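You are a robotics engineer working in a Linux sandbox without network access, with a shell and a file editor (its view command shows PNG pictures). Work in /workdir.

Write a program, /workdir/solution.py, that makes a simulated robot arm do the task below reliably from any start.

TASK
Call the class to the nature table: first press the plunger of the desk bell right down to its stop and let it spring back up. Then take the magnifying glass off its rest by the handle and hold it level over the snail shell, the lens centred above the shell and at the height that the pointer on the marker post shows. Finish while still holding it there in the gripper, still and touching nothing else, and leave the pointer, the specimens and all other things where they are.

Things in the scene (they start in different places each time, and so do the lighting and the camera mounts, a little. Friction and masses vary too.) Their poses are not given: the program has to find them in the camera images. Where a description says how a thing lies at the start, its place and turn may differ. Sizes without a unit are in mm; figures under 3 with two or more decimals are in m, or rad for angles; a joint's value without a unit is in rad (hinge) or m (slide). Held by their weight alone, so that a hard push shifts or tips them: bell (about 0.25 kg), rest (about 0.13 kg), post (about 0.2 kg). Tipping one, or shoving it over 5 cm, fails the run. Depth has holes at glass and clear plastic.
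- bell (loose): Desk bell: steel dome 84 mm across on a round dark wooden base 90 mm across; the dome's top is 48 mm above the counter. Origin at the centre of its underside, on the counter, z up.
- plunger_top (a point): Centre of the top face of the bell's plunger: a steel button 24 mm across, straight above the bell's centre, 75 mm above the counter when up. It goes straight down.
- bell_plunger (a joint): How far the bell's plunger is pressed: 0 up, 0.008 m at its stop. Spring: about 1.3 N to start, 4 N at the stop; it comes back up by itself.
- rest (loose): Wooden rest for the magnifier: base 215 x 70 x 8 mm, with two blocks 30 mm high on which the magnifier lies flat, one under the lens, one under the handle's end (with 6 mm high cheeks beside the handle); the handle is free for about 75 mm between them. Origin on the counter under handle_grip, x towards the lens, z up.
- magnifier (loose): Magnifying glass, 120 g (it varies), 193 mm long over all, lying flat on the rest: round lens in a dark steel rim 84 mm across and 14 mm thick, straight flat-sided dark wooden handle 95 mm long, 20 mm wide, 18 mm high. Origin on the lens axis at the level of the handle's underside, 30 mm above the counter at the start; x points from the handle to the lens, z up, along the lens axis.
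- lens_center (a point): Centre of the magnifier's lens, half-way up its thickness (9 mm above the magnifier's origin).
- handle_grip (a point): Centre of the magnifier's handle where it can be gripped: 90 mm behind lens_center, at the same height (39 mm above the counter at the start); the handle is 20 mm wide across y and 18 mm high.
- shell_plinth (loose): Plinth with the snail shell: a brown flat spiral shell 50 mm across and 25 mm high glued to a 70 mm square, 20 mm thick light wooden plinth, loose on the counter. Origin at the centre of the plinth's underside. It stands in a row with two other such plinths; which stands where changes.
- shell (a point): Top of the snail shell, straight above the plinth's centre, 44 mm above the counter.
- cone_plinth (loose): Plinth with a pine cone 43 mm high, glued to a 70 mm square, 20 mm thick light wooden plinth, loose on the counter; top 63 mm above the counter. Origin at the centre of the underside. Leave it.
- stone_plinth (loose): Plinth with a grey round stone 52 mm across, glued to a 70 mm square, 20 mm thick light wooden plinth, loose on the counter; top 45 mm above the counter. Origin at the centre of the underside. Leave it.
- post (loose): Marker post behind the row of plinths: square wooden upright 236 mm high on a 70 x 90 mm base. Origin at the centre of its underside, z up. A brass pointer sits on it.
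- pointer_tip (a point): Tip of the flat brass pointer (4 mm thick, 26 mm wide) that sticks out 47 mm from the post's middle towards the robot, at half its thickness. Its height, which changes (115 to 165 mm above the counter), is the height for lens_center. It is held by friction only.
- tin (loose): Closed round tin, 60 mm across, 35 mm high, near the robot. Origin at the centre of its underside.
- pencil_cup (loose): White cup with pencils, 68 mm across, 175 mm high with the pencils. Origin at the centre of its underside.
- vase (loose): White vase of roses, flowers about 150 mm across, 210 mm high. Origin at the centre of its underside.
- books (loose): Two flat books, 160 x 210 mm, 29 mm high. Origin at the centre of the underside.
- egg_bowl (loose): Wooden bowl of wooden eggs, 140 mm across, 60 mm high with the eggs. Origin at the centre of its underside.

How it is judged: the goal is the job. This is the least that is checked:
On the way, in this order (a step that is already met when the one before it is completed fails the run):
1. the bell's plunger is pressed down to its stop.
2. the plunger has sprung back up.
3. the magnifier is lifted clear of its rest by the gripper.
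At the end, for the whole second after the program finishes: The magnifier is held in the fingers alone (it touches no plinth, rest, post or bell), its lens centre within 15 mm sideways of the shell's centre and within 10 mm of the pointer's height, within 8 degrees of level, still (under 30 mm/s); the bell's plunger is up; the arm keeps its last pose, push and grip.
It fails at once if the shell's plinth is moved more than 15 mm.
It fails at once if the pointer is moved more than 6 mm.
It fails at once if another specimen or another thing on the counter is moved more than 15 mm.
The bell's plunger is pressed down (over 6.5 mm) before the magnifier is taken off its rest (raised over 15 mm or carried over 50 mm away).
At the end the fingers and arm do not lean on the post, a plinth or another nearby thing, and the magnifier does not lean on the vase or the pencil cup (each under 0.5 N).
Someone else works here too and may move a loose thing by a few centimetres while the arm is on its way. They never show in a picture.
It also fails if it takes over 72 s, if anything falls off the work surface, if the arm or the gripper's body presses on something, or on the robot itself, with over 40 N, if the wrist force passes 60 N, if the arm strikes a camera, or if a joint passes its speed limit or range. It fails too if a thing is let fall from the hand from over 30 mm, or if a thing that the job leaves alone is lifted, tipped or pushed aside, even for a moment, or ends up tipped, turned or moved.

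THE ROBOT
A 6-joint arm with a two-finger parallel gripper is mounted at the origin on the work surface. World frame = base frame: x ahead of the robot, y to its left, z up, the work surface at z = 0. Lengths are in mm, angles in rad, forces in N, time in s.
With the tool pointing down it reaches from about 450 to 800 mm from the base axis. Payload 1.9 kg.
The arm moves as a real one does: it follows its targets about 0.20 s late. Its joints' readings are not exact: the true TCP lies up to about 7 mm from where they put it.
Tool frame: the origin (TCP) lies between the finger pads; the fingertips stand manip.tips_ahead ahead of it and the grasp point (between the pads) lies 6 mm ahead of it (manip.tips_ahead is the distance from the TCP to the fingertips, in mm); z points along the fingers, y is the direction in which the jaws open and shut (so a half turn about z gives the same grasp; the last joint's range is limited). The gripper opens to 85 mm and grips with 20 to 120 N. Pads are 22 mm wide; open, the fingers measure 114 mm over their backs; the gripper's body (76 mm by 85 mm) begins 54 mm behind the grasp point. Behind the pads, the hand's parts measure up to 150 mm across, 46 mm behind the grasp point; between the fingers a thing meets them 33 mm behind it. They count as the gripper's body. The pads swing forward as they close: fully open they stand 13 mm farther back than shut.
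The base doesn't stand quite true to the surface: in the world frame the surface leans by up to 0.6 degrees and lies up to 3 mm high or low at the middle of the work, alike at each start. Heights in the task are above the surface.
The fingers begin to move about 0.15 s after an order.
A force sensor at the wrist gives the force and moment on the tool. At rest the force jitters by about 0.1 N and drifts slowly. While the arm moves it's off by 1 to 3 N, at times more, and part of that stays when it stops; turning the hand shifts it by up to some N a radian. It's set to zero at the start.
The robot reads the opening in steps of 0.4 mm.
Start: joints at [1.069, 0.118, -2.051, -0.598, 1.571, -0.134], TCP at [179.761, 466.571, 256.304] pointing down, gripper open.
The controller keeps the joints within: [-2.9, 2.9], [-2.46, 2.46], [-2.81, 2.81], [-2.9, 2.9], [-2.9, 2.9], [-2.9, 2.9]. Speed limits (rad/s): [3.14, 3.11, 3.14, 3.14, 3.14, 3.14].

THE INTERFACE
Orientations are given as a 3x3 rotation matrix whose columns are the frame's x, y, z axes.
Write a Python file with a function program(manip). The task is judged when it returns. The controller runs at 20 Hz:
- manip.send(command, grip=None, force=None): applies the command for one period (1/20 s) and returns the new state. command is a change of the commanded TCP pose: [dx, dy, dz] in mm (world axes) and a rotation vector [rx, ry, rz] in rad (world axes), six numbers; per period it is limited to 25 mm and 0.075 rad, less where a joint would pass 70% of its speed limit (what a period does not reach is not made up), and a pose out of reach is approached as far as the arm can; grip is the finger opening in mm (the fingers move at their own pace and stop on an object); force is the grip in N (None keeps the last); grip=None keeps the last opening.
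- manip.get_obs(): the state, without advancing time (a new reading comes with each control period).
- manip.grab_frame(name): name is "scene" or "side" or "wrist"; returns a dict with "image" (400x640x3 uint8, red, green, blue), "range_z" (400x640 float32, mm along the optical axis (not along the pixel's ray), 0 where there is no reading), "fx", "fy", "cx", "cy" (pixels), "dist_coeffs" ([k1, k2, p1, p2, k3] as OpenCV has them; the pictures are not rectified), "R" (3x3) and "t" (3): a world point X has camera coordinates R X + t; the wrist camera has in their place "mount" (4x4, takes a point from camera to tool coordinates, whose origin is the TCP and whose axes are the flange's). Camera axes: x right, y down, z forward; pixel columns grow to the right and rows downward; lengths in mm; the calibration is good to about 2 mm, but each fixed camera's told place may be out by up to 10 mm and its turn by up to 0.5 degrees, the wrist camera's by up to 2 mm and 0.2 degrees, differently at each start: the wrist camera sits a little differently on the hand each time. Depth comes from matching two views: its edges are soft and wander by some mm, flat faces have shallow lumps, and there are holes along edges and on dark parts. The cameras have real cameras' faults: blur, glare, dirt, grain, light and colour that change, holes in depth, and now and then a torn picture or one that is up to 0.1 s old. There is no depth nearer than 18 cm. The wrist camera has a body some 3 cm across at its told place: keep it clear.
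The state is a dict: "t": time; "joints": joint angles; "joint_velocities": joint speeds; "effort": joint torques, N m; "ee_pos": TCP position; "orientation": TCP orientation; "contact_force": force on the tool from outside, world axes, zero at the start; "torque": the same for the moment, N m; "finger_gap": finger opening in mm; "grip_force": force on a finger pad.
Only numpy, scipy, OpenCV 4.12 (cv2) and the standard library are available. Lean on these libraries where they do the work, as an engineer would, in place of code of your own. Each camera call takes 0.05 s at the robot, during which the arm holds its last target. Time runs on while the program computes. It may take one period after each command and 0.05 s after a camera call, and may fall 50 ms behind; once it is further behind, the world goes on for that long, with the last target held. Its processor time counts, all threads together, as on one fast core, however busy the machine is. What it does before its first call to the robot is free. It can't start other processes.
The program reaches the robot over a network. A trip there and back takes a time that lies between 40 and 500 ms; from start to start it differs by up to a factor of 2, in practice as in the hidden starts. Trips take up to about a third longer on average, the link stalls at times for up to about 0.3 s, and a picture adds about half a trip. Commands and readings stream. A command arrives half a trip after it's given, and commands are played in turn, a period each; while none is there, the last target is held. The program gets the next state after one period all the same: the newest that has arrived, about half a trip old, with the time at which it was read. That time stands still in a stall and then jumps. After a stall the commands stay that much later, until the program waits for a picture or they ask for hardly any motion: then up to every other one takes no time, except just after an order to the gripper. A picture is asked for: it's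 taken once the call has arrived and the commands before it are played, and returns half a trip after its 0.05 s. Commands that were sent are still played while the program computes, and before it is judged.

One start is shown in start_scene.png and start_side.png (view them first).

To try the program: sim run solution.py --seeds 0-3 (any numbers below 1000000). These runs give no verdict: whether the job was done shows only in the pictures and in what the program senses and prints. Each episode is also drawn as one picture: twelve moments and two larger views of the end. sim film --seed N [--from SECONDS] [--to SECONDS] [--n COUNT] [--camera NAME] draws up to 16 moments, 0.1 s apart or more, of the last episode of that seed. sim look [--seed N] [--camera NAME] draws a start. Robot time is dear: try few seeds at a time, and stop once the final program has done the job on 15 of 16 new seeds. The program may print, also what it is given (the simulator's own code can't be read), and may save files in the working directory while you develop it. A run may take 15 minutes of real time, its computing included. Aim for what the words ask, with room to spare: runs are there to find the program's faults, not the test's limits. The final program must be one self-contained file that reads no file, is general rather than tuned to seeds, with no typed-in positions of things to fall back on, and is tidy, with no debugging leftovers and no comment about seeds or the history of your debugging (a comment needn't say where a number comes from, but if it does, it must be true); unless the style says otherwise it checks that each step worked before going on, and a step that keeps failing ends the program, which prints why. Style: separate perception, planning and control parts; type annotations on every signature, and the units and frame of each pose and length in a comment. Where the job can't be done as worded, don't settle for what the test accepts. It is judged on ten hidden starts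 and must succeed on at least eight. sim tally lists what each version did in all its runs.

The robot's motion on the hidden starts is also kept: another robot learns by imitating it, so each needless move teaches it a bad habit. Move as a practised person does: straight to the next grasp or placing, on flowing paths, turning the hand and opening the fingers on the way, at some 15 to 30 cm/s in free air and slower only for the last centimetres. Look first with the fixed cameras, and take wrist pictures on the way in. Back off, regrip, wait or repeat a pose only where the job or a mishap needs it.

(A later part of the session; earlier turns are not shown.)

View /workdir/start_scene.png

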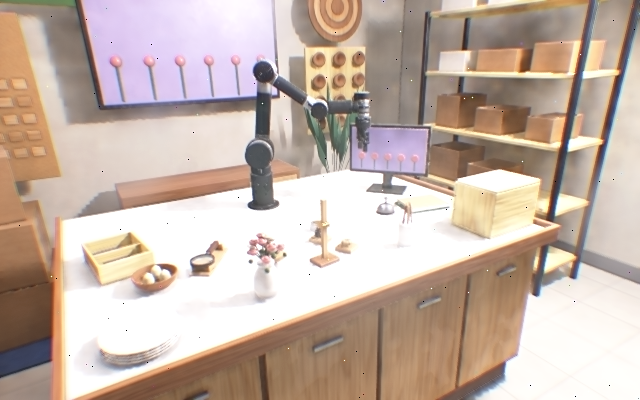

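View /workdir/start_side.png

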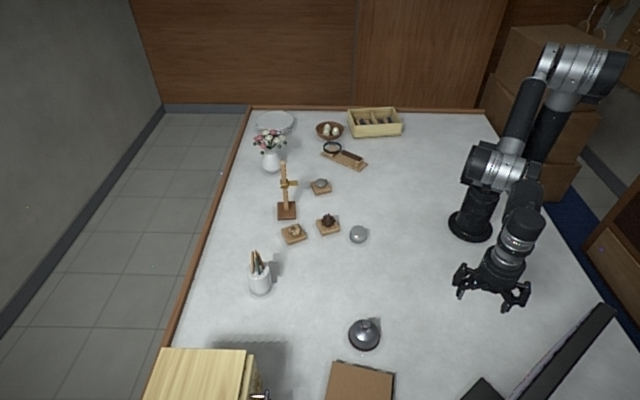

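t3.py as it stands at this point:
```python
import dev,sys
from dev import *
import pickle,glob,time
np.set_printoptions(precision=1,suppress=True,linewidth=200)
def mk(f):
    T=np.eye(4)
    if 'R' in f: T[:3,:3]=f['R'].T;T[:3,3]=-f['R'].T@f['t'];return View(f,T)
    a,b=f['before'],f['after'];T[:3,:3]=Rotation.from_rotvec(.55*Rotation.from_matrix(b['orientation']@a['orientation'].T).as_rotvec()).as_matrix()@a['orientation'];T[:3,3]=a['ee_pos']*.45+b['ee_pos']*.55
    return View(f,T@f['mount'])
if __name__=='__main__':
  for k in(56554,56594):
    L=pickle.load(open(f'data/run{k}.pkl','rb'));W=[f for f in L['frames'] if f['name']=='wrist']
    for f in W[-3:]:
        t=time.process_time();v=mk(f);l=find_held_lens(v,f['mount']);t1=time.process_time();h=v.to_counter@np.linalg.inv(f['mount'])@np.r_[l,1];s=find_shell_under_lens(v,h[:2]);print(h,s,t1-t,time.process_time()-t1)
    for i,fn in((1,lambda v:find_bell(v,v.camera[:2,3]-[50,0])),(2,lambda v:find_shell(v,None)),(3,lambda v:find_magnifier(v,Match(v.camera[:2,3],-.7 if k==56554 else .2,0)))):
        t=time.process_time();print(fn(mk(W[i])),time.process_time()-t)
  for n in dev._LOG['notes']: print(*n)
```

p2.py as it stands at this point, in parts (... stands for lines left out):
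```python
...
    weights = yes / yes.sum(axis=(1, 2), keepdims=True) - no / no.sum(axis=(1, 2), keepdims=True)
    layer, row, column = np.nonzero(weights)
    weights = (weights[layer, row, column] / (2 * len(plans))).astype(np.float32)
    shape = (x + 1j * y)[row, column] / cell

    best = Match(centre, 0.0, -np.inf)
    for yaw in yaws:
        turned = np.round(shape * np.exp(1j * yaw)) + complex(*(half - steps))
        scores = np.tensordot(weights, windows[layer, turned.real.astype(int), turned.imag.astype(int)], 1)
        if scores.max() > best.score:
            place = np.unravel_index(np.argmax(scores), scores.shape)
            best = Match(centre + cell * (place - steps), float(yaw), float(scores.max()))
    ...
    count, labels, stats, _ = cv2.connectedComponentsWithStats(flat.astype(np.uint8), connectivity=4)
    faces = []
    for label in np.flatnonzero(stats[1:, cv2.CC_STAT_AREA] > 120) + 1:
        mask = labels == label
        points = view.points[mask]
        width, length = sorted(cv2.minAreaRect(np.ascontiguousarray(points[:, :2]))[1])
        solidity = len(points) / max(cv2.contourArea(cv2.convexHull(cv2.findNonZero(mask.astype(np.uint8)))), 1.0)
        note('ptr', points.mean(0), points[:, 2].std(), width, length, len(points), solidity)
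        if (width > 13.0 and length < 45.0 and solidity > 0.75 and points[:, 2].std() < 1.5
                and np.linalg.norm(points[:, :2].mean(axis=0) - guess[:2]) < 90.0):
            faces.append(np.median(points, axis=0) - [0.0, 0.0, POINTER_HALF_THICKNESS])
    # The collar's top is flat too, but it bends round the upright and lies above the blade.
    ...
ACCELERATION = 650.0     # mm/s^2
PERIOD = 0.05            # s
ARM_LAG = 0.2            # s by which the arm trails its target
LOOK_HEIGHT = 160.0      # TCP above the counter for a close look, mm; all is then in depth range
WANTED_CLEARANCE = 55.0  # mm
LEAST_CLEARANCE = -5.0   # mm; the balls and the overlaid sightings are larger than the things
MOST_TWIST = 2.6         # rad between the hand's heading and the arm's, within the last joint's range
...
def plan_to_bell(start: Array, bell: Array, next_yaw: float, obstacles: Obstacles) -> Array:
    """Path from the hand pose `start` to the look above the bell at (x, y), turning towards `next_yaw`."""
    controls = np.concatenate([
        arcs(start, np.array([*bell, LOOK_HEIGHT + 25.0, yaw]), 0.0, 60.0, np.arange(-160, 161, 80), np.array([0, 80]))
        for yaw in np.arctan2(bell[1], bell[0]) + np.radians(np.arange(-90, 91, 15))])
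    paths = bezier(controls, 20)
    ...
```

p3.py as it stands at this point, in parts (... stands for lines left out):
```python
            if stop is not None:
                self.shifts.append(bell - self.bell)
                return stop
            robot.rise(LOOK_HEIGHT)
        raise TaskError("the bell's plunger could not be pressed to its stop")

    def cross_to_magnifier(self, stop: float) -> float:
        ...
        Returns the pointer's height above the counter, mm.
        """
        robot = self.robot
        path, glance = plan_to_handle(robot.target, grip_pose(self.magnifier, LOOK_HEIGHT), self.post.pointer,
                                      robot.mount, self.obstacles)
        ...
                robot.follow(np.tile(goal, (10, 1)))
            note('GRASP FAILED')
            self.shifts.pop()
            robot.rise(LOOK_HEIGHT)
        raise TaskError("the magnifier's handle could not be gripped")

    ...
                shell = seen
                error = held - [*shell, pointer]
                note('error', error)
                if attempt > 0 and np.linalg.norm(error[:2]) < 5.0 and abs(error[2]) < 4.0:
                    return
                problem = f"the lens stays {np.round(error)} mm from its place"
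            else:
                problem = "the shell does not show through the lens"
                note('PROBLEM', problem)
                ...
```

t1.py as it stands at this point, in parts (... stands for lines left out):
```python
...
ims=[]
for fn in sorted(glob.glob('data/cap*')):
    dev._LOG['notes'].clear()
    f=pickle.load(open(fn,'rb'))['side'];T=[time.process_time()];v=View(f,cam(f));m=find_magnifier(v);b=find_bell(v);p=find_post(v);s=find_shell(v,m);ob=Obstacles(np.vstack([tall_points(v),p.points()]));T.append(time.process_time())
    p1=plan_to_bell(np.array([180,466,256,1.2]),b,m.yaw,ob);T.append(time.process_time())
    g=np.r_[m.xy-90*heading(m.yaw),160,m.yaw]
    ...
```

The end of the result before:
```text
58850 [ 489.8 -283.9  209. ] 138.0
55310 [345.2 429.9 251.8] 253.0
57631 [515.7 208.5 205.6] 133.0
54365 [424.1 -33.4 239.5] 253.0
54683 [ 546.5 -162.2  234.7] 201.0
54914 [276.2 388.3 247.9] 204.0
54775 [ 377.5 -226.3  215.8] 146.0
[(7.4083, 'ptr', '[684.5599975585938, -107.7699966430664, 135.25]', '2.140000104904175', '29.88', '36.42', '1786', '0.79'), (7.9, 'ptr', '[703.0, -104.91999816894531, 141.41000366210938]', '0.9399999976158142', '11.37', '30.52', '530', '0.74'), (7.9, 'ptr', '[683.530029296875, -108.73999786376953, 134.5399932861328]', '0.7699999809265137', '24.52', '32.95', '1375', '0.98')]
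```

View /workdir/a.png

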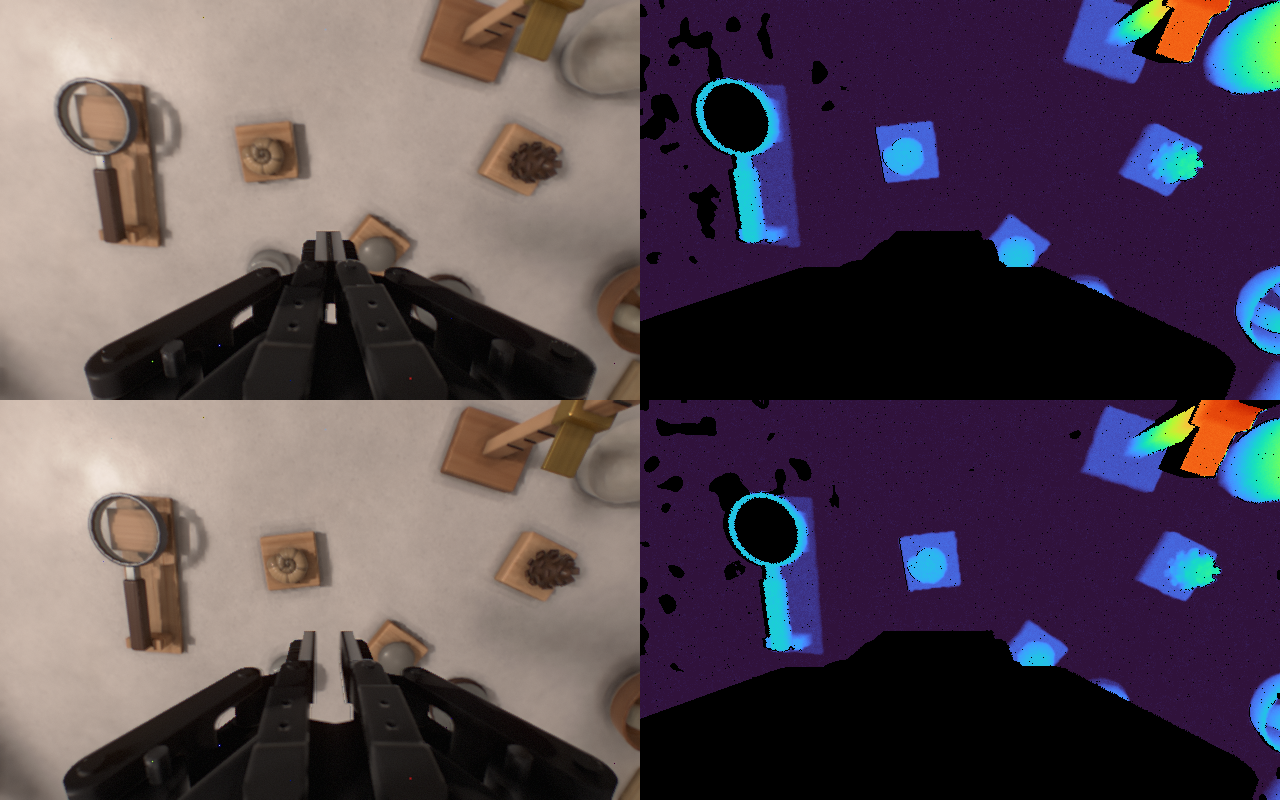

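```bash
cd /workdir; python3 - <<'E'
def rep(a,b):
    global s
    assert a in s,a
    s=s.replace(a,b)
s=open('p2.py').read()
rep("        mask = labels == label\n","        mask = labels == label\n        mask &= np.abs(height - np.percentile(height[mask], 30, method=\"nearest\")) < 2.0\n")
rep("solidity > 0.75 and points[:, 2].std() < 1.5\n","solidity > 0.8\n")
rep("        scores = np.tensordot(weights, windows[layer, turned.real.astype(int), turned.imag.astype(int)], 1)\n","""        across, along = turned.real.astype(int), turned.imag.astype(int)
        scores = sum(np.einsum("i,ijk->jk", weights[part], windows[layer[part], across[part], along[part]])
                     for part in parts)
""")
rep("    shape = (x + 1j * y)[row, column] / cell\n","    shape = (x + 1j * y)[row, column] / cell\n    parts = np.array_split(np.arange(len(weights)), 1 + len(weights) * windows[0, 0, 0].size // 500_000)\n")
rep("LOOK_HEIGHT = 160.0      # TCP above the counter for a close look, mm; all is then in depth range\n","BELL_LOOK = 160.0        # mm, TCP above the counter for the last look, with the thing just in depth range\nMAGNIFIER_LOOK = 140.0   # mm, likewise\n")
rep("LOOK_HEIGHT + 25.0","BELL_LOOK + 25.0")
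open('p2.py','w').write(s)
s=open('p3.py').read()
rep("            robot.rise(LOOK_HEIGHT)\n        raise TaskError(\"the bell","            robot.rise(BELL_LOOK)\n        raise TaskError(\"the bell")
s=s.replace("LOOK_HEIGHT","MAGNIFIER_LOOK")
rep("abs(error[2]) < 4.0:\n","abs(error[2]) < 4.0:\n                    print(f\"Done: the lens is {np.linalg.norm(error[:2]):.1f} mm beside the shell's centre and \"\n                          f\"{error[2]:+.1f} mm from the pointer's height of {pointer:.0f} mm.\")\n")
open('p3.py','w').write(s)
E
cat > build.sh <<'E'
cat h.py p2.py p3.py devtail.py > dev.py
cat h.py p2.py p3.py | grep -v '^ *note(' > solution.py
E
sh build.sh; sed -i 's/ob=Obstacles(np.vstack(\[tall_points(v),p.points()\]))/TP=np.vstack([tall_points(v),p.points()]);ob=Obstacles(TP)/; s/ob.points/TP/; s/,160,m.yaw/,140,m.yaw/; s/g-100\*UP/g-95*UP/' t1.py; python3 t1.py | cut -c1-130; python3 - <<'E'
import sys;sys.path.insert(0,'/workdir')
import os;os.chdir('/workdir')
from t3 import *
for fn in sorted(glob.glob('data/run*')):
    L=pickle.load(open(fn,'rb'));p=find_post(mk(L['frames'][0]));W=[f for f in L['frames'] if f['name']=='wrist' and f['after']['ee_pos'][2]>200 and f['after']['t']>1 and f['after']['finger_gap']<5]
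    print(p.pointer[2].round(1),find_pointer(mk(W[0]),p.pointer),end=' | ')
E
awk 'length>120' solution.py; cat solution.py
```

View /workdir/a.png

```text
0 mag 0.58 0.55 bell ['1.94'] shell 0.0 ptr 125 clr [142. 117.  69.] apex [239.   4.  51.] r 643 [142.  16.  17. 107.]
1 mag 0.51 0.42 bell ['1.1'] shell 1.4 ptr 133 clr [175. 109.  39.] apex [221.   1.  56.] r 438 [82. 12. 16. 70.]
2 mag 0.46 0.46 bell ['1.17'] shell 0.2 ptr 140 clr [98. 82. 86.] apex [239.  11.  49.] r 442 [88. 13. 14. 72.]
3 mag 0.6 0.59 bell ['1.88'] shell 1.8 ptr 150 clr [62. 41. 83.] apex [239.   2.  89.] r 422 [85. 13. 14. 51.]
4 mag 0.46 0.44 bell ['1.76'] shell 0.2 ptr 150 clr [141.  89. 101.] apex [258.   1.  54.] r 532 [90. 12. 14. 64.]
5 mag 0.63 0.65 bell ['2.13'] shell 1.1 ptr 139 clr [188. 143.  45.] apex [239.   6.  71.] r 629 [84. 12. 14. 46.]
54365 mag 0.58 0.6 bell ['1.58'] shell 0.3 ptr 155 clr [222. 120.  52.] apex [258.   1.  62.] r 469 [84. 13. 14. 47.]
54990 mag 0.59 0.62 bell ['1.83'] shell 0.1 ptr 143 clr [93. 66. 43.] apex [239.   3.  70.] r 507 [81. 12. 14. 45.]
55416 mag 0.45 0.41 bell ['1.16'] shell 0.0 ptr 143 clr [208. 166. 170.] apex [351.  12.  67.] r 427 [80. 13. 15. 45.]
55426 mag 0.63 0.61 bell ['2.16'] shell 1.0 ptr 135 clr [242. 154.  53.] apex [239.   3.  77.] r 565 [81. 13. 14. 45.]
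55743 mag 0.43 0.42 bell ['1.15'] shell 1.4 ptr 139 clr [150.  53.  36.] apex [221.  -0.  51.] r 506 [81. 12. 14. 45.]
55856 mag 0.59 0.61 bell ['2.7'] shell 0.0 ptr 119 clr [146. 100. 143.] apex [221.   4.  62.] r 445 [84. 12. 14. 45.]
55868 mag 0.5 0.43 bell ['1.23'] shell 0.8 ptr 143 clr [214. 153.  93.] apex [258.   5.  51.] r 422 [82. 13. 14. 46.]
55971 mag 0.48 0.33 bell ['1.53'] shell 1.0 ptr 115 clr [117. 102. 144.] apex [221.   2.  44.] r 457 [84. 12. 14. 45.]
56054 mag 0.48 0.38 bell ['1.5'] shell 0.1 ptr 123 clr [135. 100.  97.] apex [221.   7.  43.] r 420 [ 94.  13.  14. 106.]
56097 mag 0.45 0.4 bell ['1.04'] shell 0.1 ptr 122 clr [274. 120.  49.] apex [221.   2.  53.] r 459 [84. 13. 14. 46.]
56301 mag 0.63 0.64 bell ['2.53'] shell 0.1 ptr 144 clr [197. 139. 105.] apex [277.   3.  69.] r 418 [81. 12. 14. 46.]
56909 mag 0.55 0.54 bell ['2.27'] shell 0.1 ptr 132 clr [231. 127.  48.] apex [239.   3.  62.] r 518 [82. 13. 14. 45.]
56940 mag 0.52 0.57 bell ['2.03'] shell 0.2 ptr 124 clr [218. 104.  53.] apex [221.   3.  69.] r 556 [81. 13. 14. 46.]
57306 mag 0.53 0.54 bell ['1.96'] shell 2.7 ptr 127 clr [217. 126.  66.] apex [239.   1.  61.] r 466 [83. 13. 14. 47.]
57418 mag 0.54 0.42 bell ['0.96'] shell 0.1 ptr 149 clr [102.  76. 153.] apex [239.   1.  60.] r 433 [85. 13. 14. 47.]
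57631 mag 0.42 0.36 bell ['1.35'] shell 0.3 ptr 131 clr [161.  58.  15.] apex [221.   3.  57.] r 588 [83. 12. 14. 46.]
57936 mag 0.39 0.45 bell ['1.2'] shell 1.2 ptr 130 clr [103.  81.  94.] apex [221.   4.  65.] r 515 [76. 12. 14. 46.]
58325 mag 0.45 0.38 bell ['1.35'] shell 0.1 ptr 139 clr [159. 140.  53.] apex [239.   6.  63.] r 431 [85. 13. 14. 47.]
155.3 [ 677.9 -108.8  157.5] | 139.4 [696.5 215.7 141.2] | 142.1 [ 673.8 -104.5  142.6] | 130.2 [ 682.9 -111.8  132.5] | 143.8 [ 610.9 -167.1  146.5] | 133.2 [645.5   6.1 133.8] | 143.0 [658.1 238.1 142.4] | 139.3 [633.4  40.7 139.9] | 149.9 [640.1  90.1 150. ] | 152.7 [663.1  17.1 152.8] | 149.6 [653.6 239.  149.3] | 140.3 None | 118.1 [639.9 -11.1 118.7] | 130.8 [605.  -48.5 134.4] | 125.4 [693.5 117.  126.7] | 124.9 [669.1 -61.4 124.8] |     goals = [np.array([*(lens_goal[:2] - GRIP_TO_LENS * heading(yaw)), lens_goal[2] + GRASP_AHEAD, yaw]) for yaw in yaws]
"""Ring the desk bell, then hold the magnifying glass over the snail shell at the pointer's height.

Lengths are in mm, angles in rad, forces in N and times in s. The frames are:
  world    the robot's base frame, in which the arm reports and is commanded;
  counter  the world's x and y, with z the height above the counter;
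  tool     origin at the TCP, z along the fingers, x towards the wrist camera.
The hand always points down, so its pose is the array (x, y, z, yaw): the TCP and the heading
of the tool's x axis.
"""
from __future__ import annotations

from collections import deque
from dataclasses import dataclass
from functools import lru_cache, partial
from typing import Any, Callable, Optional, TypeVar

import cv2
import numpy as np
from numpy.lib.stride_tricks import sliding_window_view
from scipy import ndimage
from scipy.interpolate import BPoly
from scipy.optimize import least_squares
from scipy.spatial import cKDTree
from scipy.spatial.transform import Rotation

Array = np.ndarray
Found = TypeVar("Found")

# Heights, mm above the counter.
BUTTON_TOP = 75.0
LENS_AT_REST = 39.0
MAGNIFIER_TOP = 47.0
PLINTH_TOP = 20.0
POST_TOP = 236.0
POINTER_RANGE = (115.0, 165.0)

# Sizes, mm.
PLUNGER_TRAVEL = 8.0
RIM_RADIUS = 42.0
RIM_OUTLINE = 40.9       # radius of the rounded rim's outline, at its top, as measured in wrist pictures
RIM_HALF_THICKNESS = 7.0
GRIP_TO_LENS = 90.0
HANDLE_WIDTH = 20.0
PLINTH_SIDE = 70.0
POINTER_REACH = 47.0
POINTER_HALF_THICKNESS = 2.0
GRASP_AHEAD = 6.0        # from the TCP to the grasp point
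NEAREST_DEPTH = 180.0    # the cameras give no depth nearer than this

# The part of the counter that is searched: the arm's reach and a margin; mm, world x and y.
AREA_MIN = np.array([300.0, -620.0])
AREA_MAX = np.array([900.0, 620.0])


class TaskError(Exception):
    """A step that could not be done; the message says why."""


def heading(yaw: float) -> Array:
    """Unit vector (x, y) of a heading in rad."""
    return np.array([np.cos(yaw), np.sin(yaw)])


# ======================================================================================
# Perception
# ======================================================================================

@lru_cache(maxsize=None)
def pixel_rays(intrinsics: tuple[float, ...], shape: tuple[int, int]) -> Array:
    """Ray (x, y, 1) of every pixel in the camera frame, from (fx, fy, cx, cy, *distortion)."""
    fx, fy, cx, cy, *distortion = intrinsics
    quarter = np.array([[fx / 4, 0.0, (cx - 1.5) / 4], [0.0, fy / 4, (cy - 1.5) / 4], [0.0, 0.0, 1.0]])
    rays, _ = cv2.initInverseRectificationMap(quarter, np.array(distortion), np.eye(3), np.eye(3),
                                              (shape[1] // 4, shape[0] // 4), cv2.CV_32FC2)
    rays = cv2.resize(rays, shape[::-1])
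    return np.dstack([rays, np.ones(shape, np.float32)])


class View:
    """A colour and depth picture, as points in the counter frame."""

    def __init__(self, frame: dict[str, Any], camera: Array) -> None:
        """camera: 4x4 pose that takes camera to world coordinates, mm."""
        self.image = frame["image"]
        self.camera = camera
        self.distortion = np.asarray(frame["dist_coeffs"], float)
        self.focal = np.array([frame["fx"], frame["fy"]])
        self.principal = np.array([frame["cx"], frame["cy"]])
        depth = frame["range_z"]
        self.valid = depth > 0
        rays = pixel_rays((*self.focal, *self.principal, *self.distortion), depth.shape)
        local = rays * depth[..., None]
        self.plane = self._fit_counter(cv2.transform(local[::5, ::5], camera[:3])[self.valid[::5, ::5]])
        levelling = np.eye(4)
        levelling[2] = [-self.plane[0], -self.plane[1], 1.0, -self.plane[2]]
        self.to_counter = levelling @ camera                      # camera to counter frame
        self.points = cv2.transform(local, self.to_counter[:3])   # mm, counter frame
        self.height = np.where(self.valid, self.points[..., 2], np.float32(np.nan))
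        self.usable = (self.valid & self._off_edges(depth)
                       & (cv2.inRange(self.points, (*AREA_MIN, -20.0), (*AREA_MAX, 300.0)) > 0))

    @staticmethod
    def _fit_counter(points: Array) -> Array:
        """Counter plane (a, b, c), world z = a x + b y + c, among world points in mm."""
        points = points[np.all((points[:, :2] > AREA_MIN) & (points[:, :2] < AREA_MAX), axis=1)
                        & (np.abs(points[:, 2]) < 45.0)].astype(float)
        if len(points) < 200:
            return np.zeros(3)
        design = np.c_[points[:, :2], np.ones(len(points))]
        residual = points[:, 2] - np.percentile(points[:, 2], 35)
        for limit in (10.0, 6.0, 4.0, 4.0):
            near = np.abs(residual) < limit
            plane = np.linalg.lstsq(design[near], points[near, 2], rcond=None)[0]
            residual = points[:, 2] - design @ plane
        return plane

    def _off_edges(self, depth: Array) -> Array:
        """Mask without the pixels that soft depth edges smear along the line of sight."""
        kernel = np.ones((3, 3), np.uint8)
        spread = cv2.dilate(depth, kernel) - cv2.erode(np.where(self.valid, depth, np.float32(1e5)), kernel)
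        return spread < 9.0 * depth / self.focal[0]

    def counter_z(self, xy: Array) -> float:
        """World z of the counter at world (x, y), mm."""
        return float(self.plane @ [xy[0], xy[1], 1.0])

    def shows_counter(self) -> bool:
        """Whether the counter shows flat and where it should, which it need not in a faulty picture."""
        flat = np.abs(self.height[::5, ::5]) < 4.0
        return bool(flat.sum() > 0.3 * self.valid[::5, ::5].sum() and np.hypot(*self.plane[:2]) < 0.05
                    and abs(self.counter_z(self.camera[:2, 3])) < 18.0)

    def project(self, points: Array) -> Array:
        """Pixel (column, row) of points given in the counter frame, mm."""
        inverse = np.linalg.inv(self.to_counter)
        return self.project_local(points @ inverse[:3, :3].T + inverse[:3, 3])

    def project_local(self, points: Array) -> Array:
        """Pixel (column, row) of points given in the camera frame, mm."""
        flat = points[..., :2] / points[..., 2:]
        r2 = np.sum(flat * flat, axis=-1, keepdims=True)
        k1, k2, _, _, k3 = self.distortion
        return flat * (1.0 + r2 * (k1 + r2 * (k2 + r2 * k3))) * self.focal + self.principal

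    def warmth(self) -> Array:
        """Per pixel, log(red / blue) less that of the counter: 0 on grey things, about 0.35 on wood."""
        red, blue = (self.image[..., channel].astype(np.float32) + 3.0 for channel in (0, 2))
        warmth = cv2.log(red / blue)
        counter = np.abs(self.height[::5, ::5]) < 4.0
        return warmth - float(np.median(warmth[::5, ::5][counter])) if counter.any() else warmth


@dataclass
class Match:
    """Where a flat outline fits a picture best."""
    xy: Array       # mm, counter frame
    yaw: float      # rad
    score: float    # 1 for a perfect fit, 0 for none


Outline = Callable[[Array, Array], list[Array]]


def match_outline(view: View, evidence: list[Array], outline: Outline, size: float, level: float,
                  centre: Array, reach: Array | float, yaws: Array, cell: float) -> Match:
    """Fit a flat shape that lies `level` mm above the counter within `reach` mm of `centre` (x, y).

    evidence holds images of 1 (yes), -1 (no) and 0 (unknown). outline(x, y) gives what each should
    show within `size` mm of the shape's origin, in the shape's own frame. cell is the grid step, mm.
    """
    steps = np.broadcast_to(np.ceil(reach / cell), 2).astype(int)
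    half = steps + int(np.ceil(size / cell)) + 1
    xs, ys = (centre[i] + cell * np.arange(-half[i], half[i] + 1) for i in (0, 1))
    pixels = view.project(np.stack(np.broadcast_arrays(xs[:, None], ys, level), axis=-1)).astype(np.float32)
    plans = np.array([cv2.remap(image.astype(np.float32), pixels, None, cv2.INTER_LINEAR) for image in evidence])
    windows = sliding_window_view(plans, 2 * steps + 1, axis=(1, 2))

    samples = np.arange(0.5, size / max(cell, 1.5)) * max(cell, 1.5)
    x, y = np.meshgrid(*[np.r_[-samples[::-1], samples]] * 2)
    wanted = np.array(outline(x, y)) * (np.hypot(x, y) < size)
    yes, no = np.maximum(wanted, 0.0), np.maximum(-wanted, 0.0)
    weights = yes / yes.sum(axis=(1, 2), keepdims=True) - no / no.sum(axis=(1, 2), keepdims=True)
    layer, row, column = np.nonzero(weights)
    weights = (weights[layer, row, column] / (2 * len(plans))).astype(np.float32)
    shape = (x + 1j * y)[row, column] / cell
    parts = np.array_split(np.arange(len(weights)), 1 + len(weights) * windows[0, 0, 0].size // 500_000)

    best = Match(centre, 0.0, -np.inf)
    for yaw in yaws:
        turned = np.round(shape * np.exp(1j * yaw)) + complex(*(half - steps))
        across, along = turned.real.astype(int), turned.imag.astype(int)
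        scores = sum(np.einsum("i,ijk->jk", weights[part], windows[layer[part], across[part], along[part]])
                     for part in parts)
        if scores.max() > best.score:
            place = np.unravel_index(np.argmax(scores), scores.shape)
            best = Match(centre + cell * (place - steps), float(yaw), float(scores.max()))
    return best


def shape_mask(distance: Array) -> Array:
    """1 inside a shape and -1 in a border around it, from the distance to its edge (< 0 inside), mm."""
    return np.clip(-distance, -1.0, 1.0) * (distance < 9.0)


def lens_outline(x: Array, y: Array) -> list[Array]:
    """The rim's top face and the glass; mm from the lens axis."""
    radius = np.hypot(x, y)
    return [shape_mask(np.abs(radius - RIM_RADIUS + 3.0) - 3.0), shape_mask(radius - RIM_RADIUS + 6.0)]


def magnifier_outline(x: Array, y: Array) -> list[Array]:
    """Top faces of the rim and the handle; mm from the lens axis, x from the handle to the lens."""
    handle = np.maximum(np.abs(x + 95.0) - 40.0, np.abs(y) - HANDLE_WIDTH / 2)
    rim = np.abs(np.hypot(x, y) - RIM_RADIUS + 3.0) - 3.0
    return [shape_mask(np.minimum(handle, rim))]


def plinth_outline(x: Array, y: Array) -> list[Array]:
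    """Outer part of a plinth's top; mm from its centre."""
    distance = np.maximum(np.abs(x), np.abs(y)) - PLINTH_SIDE / 2
    return [shape_mask(distance) * (distance > -9.0)]


def find_magnifier(view: View, guess: Optional[Match] = None) -> Optional[Match]:
    """Lens centre and heading of the magnifier on its rest: anywhere, or in detail near a guess."""
    band = 12.0 if guess is None else 6.0
    raised = 2 * (np.abs(view.height - MAGNIFIER_TOP + band / 4) < band).astype(np.int8) - view.valid
    glass = 1 - 2 * view.valid.astype(np.int8)
    if guess is None:
        centre, reach, yaws = (AREA_MIN + AREA_MAX) / 2, (AREA_MAX - AREA_MIN) / 2, np.arange(-180, 180, 5)
    else:
        centre, reach, yaws = guess.xy, 90.0, np.degrees(guess.yaw) + np.arange(-30, 31, 5)
    lens = match_outline(view, [raised, glass], lens_outline, 54.0, MAGNIFIER_TOP, centre, reach, np.zeros(1), 4.0)
    rough = match_outline(view, [raised], magnifier_outline, 120.0, MAGNIFIER_TOP, lens.xy, 4.0,
                          np.radians(yaws), 2.0)
    fine = match_outline(view, [raised], magnifier_outline, 120.0, MAGNIFIER_TOP, rough.xy, 3.0,
                         rough.yaw + np.radians(np.arange(-4, 5)), 1.0)
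    return fine if lens.score > 0.3 and fine.score > 0.25 else None


@dataclass
class Lump:
    """A low thing on the counter, as seen from above."""
    xy: Array           # centre, mm, counter frame
    top: float          # mm above the counter
    top_warmth: float   # colour of its upper part
< truncated lines 272-692 >
...queeze: Optional[float] = None        # ordered grip, N
        self.mount = np.eye(4)                      # wrist camera to tool frame, mm

    def step(self, pose: Array) -> None:
        """Command a hand pose (world) for one period."""
        change = pose - self.target
        self.state = self.manip.send([*change[:3], 0.0, 0.0, change[3]], grip=self.opening, force=self.squeeze)
        self.target = pose.copy()
        self.recent.append(self.target)
        self.readings.append(self.state)

    def follow(self, poses: Array) -> None:
        """Command the hand poses (world) in turn."""
        for pose in poses:
            self.step(pose)

    def lower(self, poses: Array) -> bool:
        """Follow hand poses (world) down and let the arm arrive; False as soon as the hand meets something."""
        free = self.state["contact_force"][2]
        for index in range(len(poses) + 30):
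            self.step(poses[min(index, len(poses) - 1)])
            if self.state["contact_force"][2] - free > 8.0:
                return False
            if index >= len(poses) and np.linalg.norm(self.state["ee_pos"] - self.target[:3]) < 6.0:
                break
        return True

    def rise(self, z: float) -> None:
        """Go straight up to a TCP height (mm, world), without first finishing a move down."""
        self.step(self.target + max(self.state["ee_pos"][2] - self.target[2], 0.0) * UP)
        self.follow(time_path(np.array([self.target, self.target + (z - self.target[2]) * UP]), 0.0, 0.0))
        self.settle()

    def settle(self) -> None:
        """Hold the target until the arm has come to rest."""
        for _ in range(30):
            self.step(self.target)
            if (np.linalg.norm(self.state["ee_pos"] - self.target[:3]) < 2.5
                    and np.abs(self.state["joint_velocities"]).max() < 0.03):
                return

    def press(self, top: float) -> Optional[float]:
        """Push a plunger that the shut fingers should meet at TCP height `top` (mm, world) down to its stop.

        Returns the TCP height at the stop, or None if the plunger was missed. The pads share the push, and
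        their reading, unlike the wrist's, does not drift while the arm moves.
        """
        floor = top - PLUNGER_TRAVEL - OVERTRAVEL
        touch, waited = None, 0
        while self.target[2] > top - 22.0 and waited < 60:
            stale = self.state["t"]
            self.step(self.target + np.clip(floor - self.target[2], -PRESS_SPEED * PERIOD, 1.0) * UP)
            z, load = self.state["ee_pos"][2], self.state["grip_force"]
            if load > PAD_AT_STOP:
                travelled = touch is not None and touch - z > PLUNGER_TRAVEL - 3.0
                return float(z) if travelled or abs(z - top + PLUNGER_TRAVEL) < 5.0 else None
            if load > PAD_TOUCH and touch is None:
                floor, touch, waited = z - PLUNGER_TRAVEL - OVERTRAVEL, z, 0
            elif self.target[2] < floor + 0.1 and self.state["t"] > stale:
                waited += 1
                floor -= 0.4 * (waited > 6)
        return None

    def holds_handle(self) -> bool:
        """Whether the fingers are squeezing something as wide as the handle."""
        return abs(self.state["finger_gap"] - HANDLE_WIDTH) < 4.0 and self.state["grip_force"] > GRIP_FORCE / 2

    def wait_for_grip(self) -> bool:
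        """Wait until the closing fingers hold the handle; False if they never do."""
        for _ in range(30):
            if self.holds_handle():
                return True
            self.step(self.target)
        return False

    def look(self, camera: str) -> View:
        """Take a picture."""
        before = self.state
        trailing = self.recent[0][:3] + [0.0, 0.0, DESCENT_DRAG]
        self.recent.extend([self.target] * len(self.recent))
        frame = self.manip.grab_frame(camera)
        self.state = self.manip.get_obs()
        pose = np.eye(4)
        if "mount" not in frame:
            pose[:3, :3], pose[:3, 3] = frame["R"].T, -frame["R"].T @ frame["t"]
            return View(frame, pose)
        # The picture is taken between the two readings, as soon as the last command has been played.
        # Their times depend on the network, but the arm is then always equally far behind its target.
        moved = self.state["ee_pos"] - before["ee_pos"]
        share = np.clip((trailing - before["ee_pos"]) @ moved / max(moved @ moved, 1e-6), 0.0, 1.0)
        turn = Rotation.from_matrix(self.state["orientation"] @ before["orientation"].T).as_rotvec()
        pose[:3, :3] = Rotation.from_rotvec(share * turn).as_matrix() @ before["orientation"]
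        pose[:3, 3] = before["ee_pos"] + share * moved
        self.mount = frame["mount"]
        return View(frame, pose @ self.mount)


# ======================================================================================
# The task
# ======================================================================================

ATTEMPTS = 3
MOST_TILT = np.radians(7.0)


class NatureTable:
    """The steps of the job, and what is known about the things on the counter."""

    def __init__(self, robot: Robot) -> None:
        """Find the things with the fixed cameras."""
        self.robot = robot
        bell = magnifier = post = shell = None
        tall = []
        for camera in ("side", "side", "scene"):
            view = robot.look(camera)
            bell = find_bell(view) if bell is None else bell
            magnifier = magnifier or find_magnifier(view)
            post = post or find_post(view)
            shell = shell or find_shell(view, magnifier)
            tall.append(tall_points(view))
            needed = {"bell": bell, "magnifier": magnifier, "post": post}
            missing = [name for name, thing in needed.items() if thing is None]
            if not missing and shell is not None:
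                break
        if missing:
            raise TaskError(f"the fixed cameras do not show the {' or the '.join(missing)}")
        self.bell: Array = bell                         # centre (x, y), mm, counter frame
        self.magnifier: Match = magnifier
        self.post: Post = post
        self.shell: Optional[Shell] = shell             # the wrist camera may yet find it
        self.tall = np.vstack([*tall, post.points()])   # mm, counter frame
        self.obstacles = Obstacles(self.tall)
        self.shifts: list[Array] = []                   # (x, y) of wrist less fixed-camera sightings, mm
        self.wrist_views: list[View] = []

    def look_closely(self, name: str, find: Callable[[View], Optional[Found]]) -> tuple[Found, View]:
        """Find a thing with the wrist camera; if it does not show, try again, then from higher up."""
        for attempt in range(ATTEMPTS + 1):
            view = self.robot.look("wrist")
            found = find(view) if view.shows_counter() else None
            if found is not None:
                self.wrist_views.append(view)
                return found, view
            if attempt < ATTEMPTS:
                self.robot.rise(self.robot.target[2] + 25.0 * attempt)
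        raise TaskError(f"the wrist camera does not show the {name}")

    def side_shift(self) -> Array:
        """What to add to the side camera's (x, y) to get the wrist camera's, mm; a moved thing is outvoted."""
        return np.median(self.shifts, axis=0)

    def review_shell(self, side: View) -> Optional[Shell]:
        """Best knowledge of the shell, from the wrist pictures so far and a new side picture."""
        first, now, close = self.shell, find_shell(side, self.magnifier), None
        for view in self.wrist_views[-2:]:
            seen = find_shell(view, self.magnifier)
            if seen is not None and (first is None or seen.doubt < first.doubt
                                     or np.linalg.norm(seen.xy - first.xy) < 80.0):
                close = seen
        moved = first is not None and now is not None and 15.0 < np.linalg.norm(now.xy - first.xy) < 80.0
        if close is not None and not moved:
            return close
        far = now if moved else first or now
        return None if far is None else Shell(far.xy + self.side_shift(), far.doubt)

    def review_obstacles(self, side: View) -> Obstacles:
        """The tall things with the later pictures' points near them, in case one has been moved."""
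        shift = np.r_[self.side_shift(), 0.0]
        known = self.tall + shift
        later = np.vstack([tall_points(side) + shift, *(tall_points(view, 15)[::5] for view in self.wrist_views[-2:])])
        hand = self.robot.target[:2]
        along = np.clip(later[:, :2] @ hand / (hand @ hand), 0.0, 1.0)
        off_arm = np.linalg.norm(later[:, :2] - along[:, None] * hand, axis=1) > 120.0
        near = cKDTree(known).query(later, distance_upper_bound=50.0)[0] < 50.0
        return Obstacles(np.vstack([known, later[off_arm & near]]))

    def ring_bell(self) -> float:
        """Press the plunger to its stop and return the TCP height there, mm, world."""
        robot = self.robot
        robot.opening = 0.0
        path = plan_to_bell(robot.target, self.bell, self.magnifier.yaw, self.obstacles)
        robot.follow(time_path(path, 0.0, ARRIVAL_SPEED, tail=LOOK_TAIL))
        bell = self.bell
        for _ in range(ATTEMPTS):
            bell, view = self.look_closely("bell", partial(find_bell, guess=bell))
            top = view.counter_z(bell) + BUTTON_TOP + robot.tips_ahead
            path = plan_descent(robot.target, np.array([*bell, top + 4.0, robot.target[3]]))
            robot.follow(time_path(path, ARRIVAL_SPEED, PRESS_SPEED, top=150.0))
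            stop = robot.press(top)
            if stop is not None:
                self.shifts.append(bell - self.bell)
                return stop
            robot.rise(BELL_LOOK)
        raise TaskError("the bell's plunger could not be pressed to its stop")

    def cross_to_magnifier(self, stop: float) -> float:
        """Leave the bell's stop (TCP height, mm, world) for the handle, and read the pointer in passing.

        Returns the pointer's height above the counter, mm.
        """
        robot = self.robot
        path, glance = plan_to_handle(robot.target, grip_pose(self.magnifier, MAGNIFIER_LOOK), self.post.pointer,
                                      robot.mount, self.obstacles)
        released = len(robot.readings)
        robot.follow(time_path(path[:glance + 1], 0.0, LOOK_SPEED))
        robot.opening = OPENING
        try:
            pointer, _ = self.look_closely("pointer", partial(find_pointer, guess=self.post.pointer))
            self.shifts.append(pointer[:2] - self.post.pointer[:2])
        except TaskError:
            if not self.post.pointer_seen:
                raise
            pointer = self.post.pointer
        if plunger_stuck(robot.readings[released:], stop):
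            raise TaskError("the bell's plunger did not spring back up")
        onward = path[glance:] + np.linspace(1.0, 0.0, len(path) - glance)[:, None] * (robot.target - path[glance])
        robot.follow(time_path(onward, LOOK_SPEED, ARRIVAL_SPEED, tail=LOOK_TAIL))
        return float(pointer[2])

    def grasp_magnifier(self) -> None:
        """Take hold of the handle; while the fingers close, look again at the shell and the tall things."""
        robot = self.robot
        for _ in range(ATTEMPTS):
            magnifier, view = self.look_closely("magnifier", partial(find_magnifier, guess=self.magnifier))
            self.shifts.append(magnifier.xy - self.magnifier.xy)
            goal = grip_pose(magnifier, view.counter_z(magnifier.xy) + LENS_AT_REST + GRASP_AHEAD)
            if robot.lower(time_path(plan_descent(robot.target, goal), ARRIVAL_SPEED, 0.0, top=180.0)):
                robot.opening, robot.squeeze = 0.0, GRIP_FORCE
                robot.step(goal)
                side = robot.look("side")
                shell, self.obstacles = self.review_shell(side), self.review_obstacles(side)
                if robot.wait_for_grip():
                    self.shell = shell
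                    return
                robot.opening = OPENING
                robot.follow(np.tile(goal, (10, 1)))
            self.shifts.pop()
            robot.rise(MAGNIFIER_LOOK)
        raise TaskError("the magnifier's handle could not be gripped")

    def hold_over_shell(self, pointer: float) -> None:
        """Carry the lens over the shell, `pointer` mm above the counter, and check that it is there."""
        robot = self.robot
        if self.shell is None:
            raise TaskError("no camera shows the shell")
        shell = self.shell.xy
        path = plan_to_shell(robot.target, np.array([*shell, pointer]), self.obstacles)
        robot.follow(time_path(path, 0.0, ARRIVAL_SPEED, tail=LOOK_TAIL))
        for attempt in range(2 * ATTEMPTS):
            view = robot.look("wrist")
            if not robot.holds_handle():
                raise TaskError("the magnifier has slipped from the fingers")
            lens = find_held_lens(view, robot.mount) if view.shows_counter() else None
            if lens is None or abs(lens[2] - GRASP_AHEAD) > GRIP_TO_LENS * np.tan(MOST_TILT):
                problem = "the wrist camera does not show the lens level above the counter"
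                robot.settle()
                continue
            held = (view.to_counter @ np.linalg.inv(robot.mount) @ np.r_[lens, 1.0])[:3]
            seen = find_shell_under_lens(view, held, shell)
            if seen is not None:
                shell = seen
                error = held - [*shell, pointer]
                if attempt > 0 and np.linalg.norm(error[:2]) < 5.0 and abs(error[2]) < 4.0:
                    print(f"Done: the lens is {np.linalg.norm(error[:2]):.1f} mm beside the shell's centre and "
                          f"{error[2]:+.1f} mm from the pointer's height of {pointer:.0f} mm.")
                    return
                problem = f"the lens stays {np.round(error)} mm from its place"
            else:
                problem = "the shell does not show through the lens"
                far = find_shell(robot.look("side"), self.magnifier) if attempt > 0 else None
                if far is not None:
                    shell = far.xy + self.side_shift()
            lens_goal = np.array([*shell, view.counter_z(shell) + pointer])
            path = plan_to_hold(robot.target, lens_goal, lens, self.obstacles)
            robot.follow(time_path(path, ARRIVAL_SPEED, 0.0, top=150.0))
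            robot.settle()
        raise TaskError(problem)


def program(manip: Any) -> None:
    """Ring the bell, then hold the magnifier over the shell at the pointer's height."""
    cv2.setNumThreads(1)
    try:
        table = NatureTable(Robot(manip))
        stop = table.ring_bell()
        pointer = table.cross_to_magnifier(stop)
        table.grasp_magnifier()
        table.hold_over_shell(pointer)
    except TaskError as error:
        print(f"Stopped: {error}.")
```

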